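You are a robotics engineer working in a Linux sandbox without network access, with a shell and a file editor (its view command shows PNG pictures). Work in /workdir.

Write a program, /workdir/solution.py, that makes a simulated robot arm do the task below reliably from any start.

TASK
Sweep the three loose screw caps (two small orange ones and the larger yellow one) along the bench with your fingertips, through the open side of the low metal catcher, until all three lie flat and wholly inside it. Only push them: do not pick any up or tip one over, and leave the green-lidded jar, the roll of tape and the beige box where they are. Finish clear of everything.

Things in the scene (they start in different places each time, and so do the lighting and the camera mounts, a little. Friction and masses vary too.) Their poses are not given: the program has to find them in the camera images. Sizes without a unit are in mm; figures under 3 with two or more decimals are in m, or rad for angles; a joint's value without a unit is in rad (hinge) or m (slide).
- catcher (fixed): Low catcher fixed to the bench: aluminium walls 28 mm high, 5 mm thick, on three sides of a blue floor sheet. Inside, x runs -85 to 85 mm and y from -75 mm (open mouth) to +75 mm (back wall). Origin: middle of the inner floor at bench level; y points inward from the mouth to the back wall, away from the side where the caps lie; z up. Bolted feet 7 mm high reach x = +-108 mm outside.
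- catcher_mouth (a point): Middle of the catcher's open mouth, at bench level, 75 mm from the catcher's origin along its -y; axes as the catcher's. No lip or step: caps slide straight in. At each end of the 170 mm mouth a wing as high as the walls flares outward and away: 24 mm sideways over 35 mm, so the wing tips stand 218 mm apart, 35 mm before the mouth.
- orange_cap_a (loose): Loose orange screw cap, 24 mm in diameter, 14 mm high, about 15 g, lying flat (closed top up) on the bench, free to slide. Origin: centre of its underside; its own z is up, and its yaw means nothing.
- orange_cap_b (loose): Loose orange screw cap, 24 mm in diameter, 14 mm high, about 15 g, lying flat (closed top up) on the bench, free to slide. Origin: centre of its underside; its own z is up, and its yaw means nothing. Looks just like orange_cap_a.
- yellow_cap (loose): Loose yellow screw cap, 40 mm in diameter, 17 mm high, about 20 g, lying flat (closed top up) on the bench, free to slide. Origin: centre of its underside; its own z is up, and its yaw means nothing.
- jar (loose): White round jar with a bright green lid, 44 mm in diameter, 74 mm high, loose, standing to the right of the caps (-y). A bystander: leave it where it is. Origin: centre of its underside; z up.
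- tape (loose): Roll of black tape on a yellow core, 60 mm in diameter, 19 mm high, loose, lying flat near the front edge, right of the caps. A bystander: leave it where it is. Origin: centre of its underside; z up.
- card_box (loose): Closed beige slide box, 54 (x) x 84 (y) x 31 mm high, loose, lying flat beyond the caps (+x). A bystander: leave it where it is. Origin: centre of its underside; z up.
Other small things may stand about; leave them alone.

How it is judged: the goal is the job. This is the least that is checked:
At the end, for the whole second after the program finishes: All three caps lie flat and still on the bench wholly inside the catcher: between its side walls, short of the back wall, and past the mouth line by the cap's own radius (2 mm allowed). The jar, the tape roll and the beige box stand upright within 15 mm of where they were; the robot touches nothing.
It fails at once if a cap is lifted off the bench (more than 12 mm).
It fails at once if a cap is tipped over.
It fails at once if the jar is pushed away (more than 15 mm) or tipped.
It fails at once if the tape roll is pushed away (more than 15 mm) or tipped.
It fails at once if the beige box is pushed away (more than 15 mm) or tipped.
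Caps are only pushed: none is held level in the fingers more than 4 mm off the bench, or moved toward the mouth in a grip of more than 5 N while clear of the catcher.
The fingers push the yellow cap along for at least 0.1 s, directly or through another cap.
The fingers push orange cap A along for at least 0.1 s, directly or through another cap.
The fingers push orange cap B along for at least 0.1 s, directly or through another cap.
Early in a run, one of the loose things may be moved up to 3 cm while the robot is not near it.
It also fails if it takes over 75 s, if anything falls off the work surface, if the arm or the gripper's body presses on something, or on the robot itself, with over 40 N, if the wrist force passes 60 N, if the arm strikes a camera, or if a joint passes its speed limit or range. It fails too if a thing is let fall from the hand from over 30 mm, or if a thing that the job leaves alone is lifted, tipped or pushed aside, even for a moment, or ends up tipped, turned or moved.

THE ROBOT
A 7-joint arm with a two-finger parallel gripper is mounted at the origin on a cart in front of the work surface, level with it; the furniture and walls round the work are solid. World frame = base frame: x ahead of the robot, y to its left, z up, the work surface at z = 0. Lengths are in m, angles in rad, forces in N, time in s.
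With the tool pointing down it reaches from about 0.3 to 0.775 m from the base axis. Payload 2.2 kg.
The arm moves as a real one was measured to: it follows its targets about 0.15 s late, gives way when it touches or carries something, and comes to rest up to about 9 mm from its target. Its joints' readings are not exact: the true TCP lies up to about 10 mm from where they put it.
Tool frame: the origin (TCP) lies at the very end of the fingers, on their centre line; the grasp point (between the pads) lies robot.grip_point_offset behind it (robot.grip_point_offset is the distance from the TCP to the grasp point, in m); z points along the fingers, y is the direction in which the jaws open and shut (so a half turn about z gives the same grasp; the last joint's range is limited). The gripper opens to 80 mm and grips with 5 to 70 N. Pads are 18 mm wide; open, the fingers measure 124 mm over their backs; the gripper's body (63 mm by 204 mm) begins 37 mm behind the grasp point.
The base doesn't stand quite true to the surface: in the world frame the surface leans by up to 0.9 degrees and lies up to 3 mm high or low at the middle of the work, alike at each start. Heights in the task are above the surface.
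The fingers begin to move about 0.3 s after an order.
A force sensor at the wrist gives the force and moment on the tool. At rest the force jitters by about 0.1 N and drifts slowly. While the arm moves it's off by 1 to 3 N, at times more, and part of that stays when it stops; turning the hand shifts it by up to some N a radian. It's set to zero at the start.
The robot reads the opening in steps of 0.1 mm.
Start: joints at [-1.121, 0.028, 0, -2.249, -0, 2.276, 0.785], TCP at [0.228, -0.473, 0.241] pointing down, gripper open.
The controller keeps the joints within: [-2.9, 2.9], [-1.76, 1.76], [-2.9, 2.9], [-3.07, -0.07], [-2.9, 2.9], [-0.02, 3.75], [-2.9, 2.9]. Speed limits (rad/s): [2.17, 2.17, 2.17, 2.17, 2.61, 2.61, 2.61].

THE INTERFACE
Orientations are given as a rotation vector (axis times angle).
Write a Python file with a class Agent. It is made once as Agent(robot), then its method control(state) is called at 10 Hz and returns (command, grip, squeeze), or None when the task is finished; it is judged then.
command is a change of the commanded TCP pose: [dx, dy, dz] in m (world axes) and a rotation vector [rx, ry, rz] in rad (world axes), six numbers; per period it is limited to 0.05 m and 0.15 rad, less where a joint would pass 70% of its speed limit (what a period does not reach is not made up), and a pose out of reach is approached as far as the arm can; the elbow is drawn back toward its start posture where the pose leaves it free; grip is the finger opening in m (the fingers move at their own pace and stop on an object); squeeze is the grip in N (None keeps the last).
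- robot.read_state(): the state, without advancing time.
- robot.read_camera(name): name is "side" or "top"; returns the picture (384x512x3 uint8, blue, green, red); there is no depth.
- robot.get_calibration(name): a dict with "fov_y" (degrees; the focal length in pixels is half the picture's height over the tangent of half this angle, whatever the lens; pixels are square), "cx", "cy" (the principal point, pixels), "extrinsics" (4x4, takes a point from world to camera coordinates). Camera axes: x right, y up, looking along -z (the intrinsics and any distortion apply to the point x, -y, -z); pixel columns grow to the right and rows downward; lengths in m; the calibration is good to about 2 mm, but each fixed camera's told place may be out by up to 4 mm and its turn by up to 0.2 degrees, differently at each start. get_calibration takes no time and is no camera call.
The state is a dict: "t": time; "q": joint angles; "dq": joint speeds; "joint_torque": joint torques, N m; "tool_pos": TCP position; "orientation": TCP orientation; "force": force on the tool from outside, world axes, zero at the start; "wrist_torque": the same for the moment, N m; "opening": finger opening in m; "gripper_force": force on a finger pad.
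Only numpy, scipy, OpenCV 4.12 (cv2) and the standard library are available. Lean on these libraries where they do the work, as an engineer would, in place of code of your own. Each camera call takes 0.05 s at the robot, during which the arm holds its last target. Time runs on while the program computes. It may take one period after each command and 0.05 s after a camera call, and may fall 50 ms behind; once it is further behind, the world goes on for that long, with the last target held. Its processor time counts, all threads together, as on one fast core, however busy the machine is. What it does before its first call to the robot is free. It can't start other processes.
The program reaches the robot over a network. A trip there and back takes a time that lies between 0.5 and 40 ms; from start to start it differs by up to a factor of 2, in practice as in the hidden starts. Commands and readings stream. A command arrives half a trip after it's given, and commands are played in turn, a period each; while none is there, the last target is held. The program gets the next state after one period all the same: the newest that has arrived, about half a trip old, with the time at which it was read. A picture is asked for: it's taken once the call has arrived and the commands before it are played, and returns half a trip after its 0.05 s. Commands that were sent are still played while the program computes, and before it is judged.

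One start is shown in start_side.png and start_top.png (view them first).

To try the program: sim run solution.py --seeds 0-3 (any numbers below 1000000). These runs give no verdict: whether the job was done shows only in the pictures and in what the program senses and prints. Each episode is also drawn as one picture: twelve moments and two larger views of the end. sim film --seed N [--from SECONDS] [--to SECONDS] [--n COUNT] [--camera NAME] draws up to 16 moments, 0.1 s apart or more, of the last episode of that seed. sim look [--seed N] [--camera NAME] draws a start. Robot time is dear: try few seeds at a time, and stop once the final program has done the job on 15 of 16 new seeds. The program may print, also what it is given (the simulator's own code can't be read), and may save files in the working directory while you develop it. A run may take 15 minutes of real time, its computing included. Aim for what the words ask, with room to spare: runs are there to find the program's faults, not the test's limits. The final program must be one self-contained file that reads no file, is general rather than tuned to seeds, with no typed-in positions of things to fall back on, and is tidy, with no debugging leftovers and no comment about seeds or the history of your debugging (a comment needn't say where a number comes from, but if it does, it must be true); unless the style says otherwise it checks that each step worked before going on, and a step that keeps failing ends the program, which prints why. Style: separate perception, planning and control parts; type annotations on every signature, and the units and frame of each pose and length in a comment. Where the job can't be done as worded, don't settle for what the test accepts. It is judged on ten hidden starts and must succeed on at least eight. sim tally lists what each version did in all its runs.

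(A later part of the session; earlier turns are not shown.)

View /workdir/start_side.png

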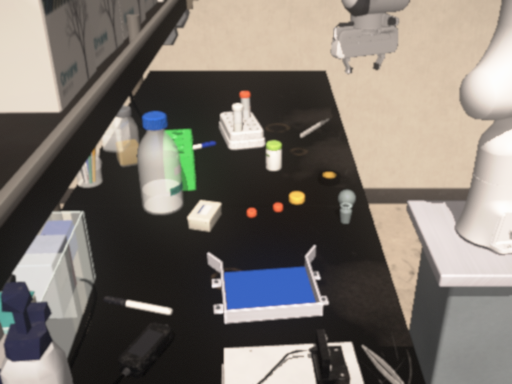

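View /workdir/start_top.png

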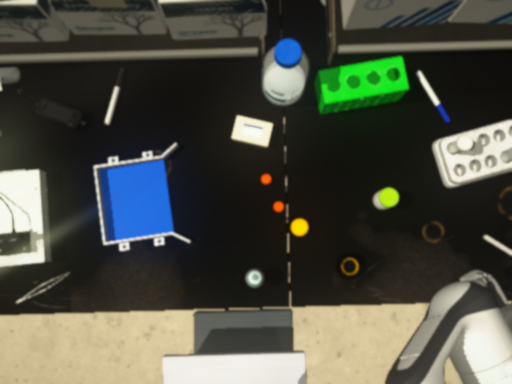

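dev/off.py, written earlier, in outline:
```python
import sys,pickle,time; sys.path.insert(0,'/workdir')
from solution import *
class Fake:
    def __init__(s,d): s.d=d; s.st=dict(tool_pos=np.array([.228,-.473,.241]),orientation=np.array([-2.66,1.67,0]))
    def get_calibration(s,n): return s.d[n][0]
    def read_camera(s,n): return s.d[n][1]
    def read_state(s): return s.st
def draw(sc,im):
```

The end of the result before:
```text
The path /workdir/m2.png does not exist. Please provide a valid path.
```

```bash
cd /workdir; cat > dev/bx.py <<'E'
from off import *
for s in range(16):
    d=pickle.load(open(f'/workdir/data/start_{s}.pkl','rb')); cam=Camera(d['top'][0]); r=[]
    for th in (75,130):
      b=cv2.morphologyEx((d['top'][1].max(2)>th).astype(np.uint8),cv2.MORPH_OPEN,cv2.getStructuringElement(cv2.MORPH_ELLIPSE,(7,7)))
      depth=cv2.distanceTransform(b,cv2.DIST_L2,cv2.DIST_MASK_PRECISE); px=cam.pixel_size(at_height(cam.position[:2],.031))
      for o in outlines(depth*px>.018):
        c,sd,a=fit_rectangle(cam.on_plane(o,.031)); m=(sd+.036-BOX_SIZE)*1e3
        if np.abs(m).max()<22: r.append((th,c.round(2),m.round(1)))
    print(s,r)
E
cd dev; python3 bx.py
```

```text
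0 [(75, array([0.39, 0.53]), array([ -9.2, -14.9])), (75, array([ 0.64, -0.01]), array([6.6, 5.3])), (75, array([0.79, 0.54]), array([  7.8, -18.4])), (130, array([ 0.26, -0.48]), array([-10.4,  -0.7])), (130, array([ 0.64, -0.01]), array([2.8, 2.3])), (130, array([ 0.74, -0.27]), array([-11.9,  12.4])), (130, array([ 0.74, -0.32]), array([-12.3, -15.5]))]
1 [(75, array([ 0.64, -0.11]), array([7.3, 6.3])), (75, array([ 0.9 , -0.07]), array([  7.2, -15.1])), (130, array([ 0.59, -0.53]), array([21.8, 19.2])), (130, array([ 0.64, -0.11]), array([4.5, 3.4]))]
2 [(75, array([0.39, 0.53]), array([ -4.5, -12. ])), (75, array([ 0.65, -0.08]), array([8.7, 7.7])), (75, array([0.79, 0.54]), array([ -6.4, -21.8])), (75, array([ 0.92, -0.32]), array([11.3, 15.2])), (130, array([ 0.26, -0.47]), array([-13.6,  -4.6])), (130, array([0.39, 0.53]), array([ -9. , -16.5])), (130, array([ 0.56, -0.58]), array([-12.4, -17. ])), (130, array([ 0.65, -0.08]), array([5.4, 4.9]))]
3 [(75, array([0.38, 0.53]), array([ -2.3, -12. ])), (75, array([ 0.64, -0.09]), array([ 8.7, 11.1])), (75, array([0.89, 0.53]), array([ -3.7, -17.8])), (130, array([0.38, 0.53]), array([ -9. , -14.3])), (130, array([ 0.64, -0.09]), array([5.4, 5.5])), (130, array([ 0.83, -0.15]), array([  7. , -21.4]))]
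4 [(75, array([ 0.25, -0.47]), array([-5.9, 19.7])), (75, array([ 0.63, -0.08]), array([5.9, 7.1])), (75, array([0.96, 0.1 ]), array([-18. ,  -6.6])), (75, array([0.97, 0.47]), array([-13.2,  11.6])), (130, array([ 0.09, -0.46]), array([  7.4, -19.7])), (130, array([ 0.59, -0.55]), array([  9.7, -11.4])), (130, array([ 0.63, -0.08]), array([1.8, 2.2])), (130, array([ 0.76, -0.13]), array([16.8,  7.1]))]
5 [(75, array([ 0.27, -0.47]), array([-13.3,   0.4])), (75, array([0.38, 0.53]), array([ -4.2, -15.3])), (75, array([ 0.65, -0.12]), array([7.6, 6.6])), (75, array([0.78, 0.52]), array([13.1,  5.4])), (75, array([ 0.91, -0.33]), array([ 0.7, -6.6])), (75, array([ 0.94, -0.44]), array([ -5.6, -11.9])), (130, array([ 0.6 , -0.55]), array([  9.3, -10.1])), (130, array([ 0.65, -0.12]), array([3.6, 4. ])), (130, array([ 0.77, -0.13]), array([19.6,  8.5])), (130, array([0.78, 0.54]), array([ -6.4, -21.4]))]
6 [(75, array([ 0.26, -0.46]), array([-7.7, 20.9])), (75, array([ 0.64, -0.14]), array([9.3, 7.3])), (75, array([0.78, 0.54]), array([  2.9, -19.2])), (75, array([ 0.94, -0.43]), array([-3.4,  1.9])), (130, array([ 0.6 , -0.56]), array([16.9, -8. ])), (130, array([ 0.64, -0.14]), array([4.7, 4. ])), (130, array([ 0.83, -0.14]), array([  8.7, -21. ]))]
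7 [(75, array([ 0.25, -0.49]), array([-6.2, 14. ])), (75, array([ 0.64, -0.02]), array([4.8, 3.7])), (75, array([ 0.91, -0.62]), array([-6., 16.])), (75, array([0.92, 0.32]), array([-13.3,   1.4])), (130, array([ 0.6 , -0.55]), array([  4.8, -11.1])), (130, array([ 0.64, -0.02]), array([0.2, 1.4])), (130, array([ 0.76, -0.13]), array([14.9,  7.6]))]
8 [(75, array([ 0.26, -0.48]), array([-7.3, 14.8])), (75, array([ 0.63, -0.1 ]), array([5.9, 5.3])), (75, array([0.8 , 0.51]), array([-2.3, -9.3])), (75, array([0.92, 0.36]), array([1.8, 3.3])), (75, array([ 0.94, -0.44]), array([-13.1, -14.5])), (130, array([ 0.6 , -0.56]), array([ 16. , -10.5])), (130, array([ 0.63, -0.1 ]), array([2. , 2.3])), (130, array([ 0.76, -0.13]), array([19.6,  8.1]))]
9 [(75, array([ 0.27, -0.46]), array([-7.8, 17.4])), (75, array([0.4 , 0.55]), array([4.1, 7.6])), (75, array([ 0.65, -0.05]), array([6.5, 6. ])), (75, array([0.79, 0.55]), array([18.2,  1.3])), (75, array([ 0.94, -0.59]), array([11.5, 16.7])), (75, array([ 0.95, -0.42]), array([-10.6, -14.9])), (75, array([ 0.94, -0.33]), array([16.4,  8. ])), (75, array([0.94, 0.32]), array([-10.6,  11.2])), (130, array([0.4 , 0.55]), array([-1.2, -3.2])), (130, array([ 0.6 , -0.55]), array([ 12.3, -12. ])), (130, array([ 0.65, -0.05]), array([2.5, 3. ])), (130, array([ 0.77, -0.13]), array([19.8,  7.4])), (130, array([0.79, 0.56]), array([ 17.2, -11.8]))]
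10 [(75, array([ 0.26, -0.47]), array([-5.7, 18.5])), (75, array([ 0.63, -0.06]), array([9.9, 7.9])), (75, array([ 0.89, -0.07]), array([  1.4, -15. ])), (75, array([0.91, 0.15]), array([  1.4, -15.2])), (130, array([ 0.59, -0.65]), array([ 7.8, -7.8])), (130, array([ 0.64, -0.06]), array([6.7, 5.1])), (130, array([ 0.83, -0.15]), array([  5.7, -21.2]))]
11 [(75, array([ 0.63, -0.04]), array([6.7, 5.3])), (75, array([0.78, 0.53]), array([  4.7, -14.8])), (75, array([0.91, 0.25]), array([ -1.1, -15.3])), (130, array([ 0.11, -0.46]), array([  7.2, -19.9])), (130, array([ 0.26, -0.48]), array([-5.6, 21. ])), (130, array([ 0.57, -0.5 ]), array([15.4, 15.4])), (130, array([ 0.59, -0.55]), array([11.5, -0.3])), (130, array([ 0.63, -0.04]), array([3.5, 3. ])), (130, array([0.78, 0.54]), array([ -4.4, -19.6]))]
12 [(75, array([ 0.26, -0.46]), array([-10.6,   8.4])), (75, array([ 0.65, -0.06]), array([9. , 8.1])), (75, array([0.78, 0.54]), array([  5.2, -19.1])), (75, array([0.92, 0.37]), array([  0.9, -21.3])), (130, array([ 0.6 , -0.55]), array([ 12.7, -10.7])), (130, array([ 0.65, -0.06]), array([5.1, 5.2])), (130, array([ 0.76, -0.13]), array([20.6,  8.2]))]
13 [(75, array([0.39, 0.53]), array([ -9.1, -16.7])), (75, array([ 0.63, -0.07]), array([7.1, 5.7])), (75, array([0.9 , 0.51]), array([-3.8, 14.8])), (75, array([ 0.9 , -0.07]), array([  9.6, -14.9])), (75, array([0.91, 0.17]), array([ 8.1, -6.1])), (130, array([ 0.6 , -0.55]), array([21.9, -7.9])), (130, array([ 0.63, -0.07]), array([3.6, 2.7])), (130, array([ 0.83, -0.14]), array([  6.5, -21.8]))]
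14 [(75, array([ 0.26, -0.47]), array([-9.3,  6.9])), (75, array([ 0.63, -0.02]), array([7.1, 5.8])), (75, array([0.78, 0.52]), array([15.1, -6.8])), (75, array([ 0.91, -0.06]), array([  3.4, -10.4])), (75, array([0.92, 0.17]), array([  3.9, -17.9])), (130, array([ 0.59, -0.53]), array([21. , 21.1])), (130, array([ 0.63, -0.02]), array([3.7, 3.1])), (130, array([ 0.74, -0.31]), array([  5. , -15.1])), (130, array([ 0.75, -0.26]), array([14.8,  1.6])), (130, array([ 0.92, -0.33]), array([ -5.9, -10.8]))]
15 [(75, array([ 0.26, -0.47]), array([-8.2, 12.9])), (75, array([ 0.64, -0.06]), array([6.2, 5.6])), (75, array([0.79, 0.53]), array([  9.7, -15. ])), (75, array([ 0.93, -0.59]), array([-10.8,   9.7])), (130, array([ 0.6 , -0.55]), array([  9.3, -12.7])), (130, array([ 0.64, -0.06]), array([2.2, 2.1])), (130, array([ 0.76, -0.13]), array([21. ,  7.4])), (130, array([0.79, 0.54]), array([ -8.8, -19.2]))]
```

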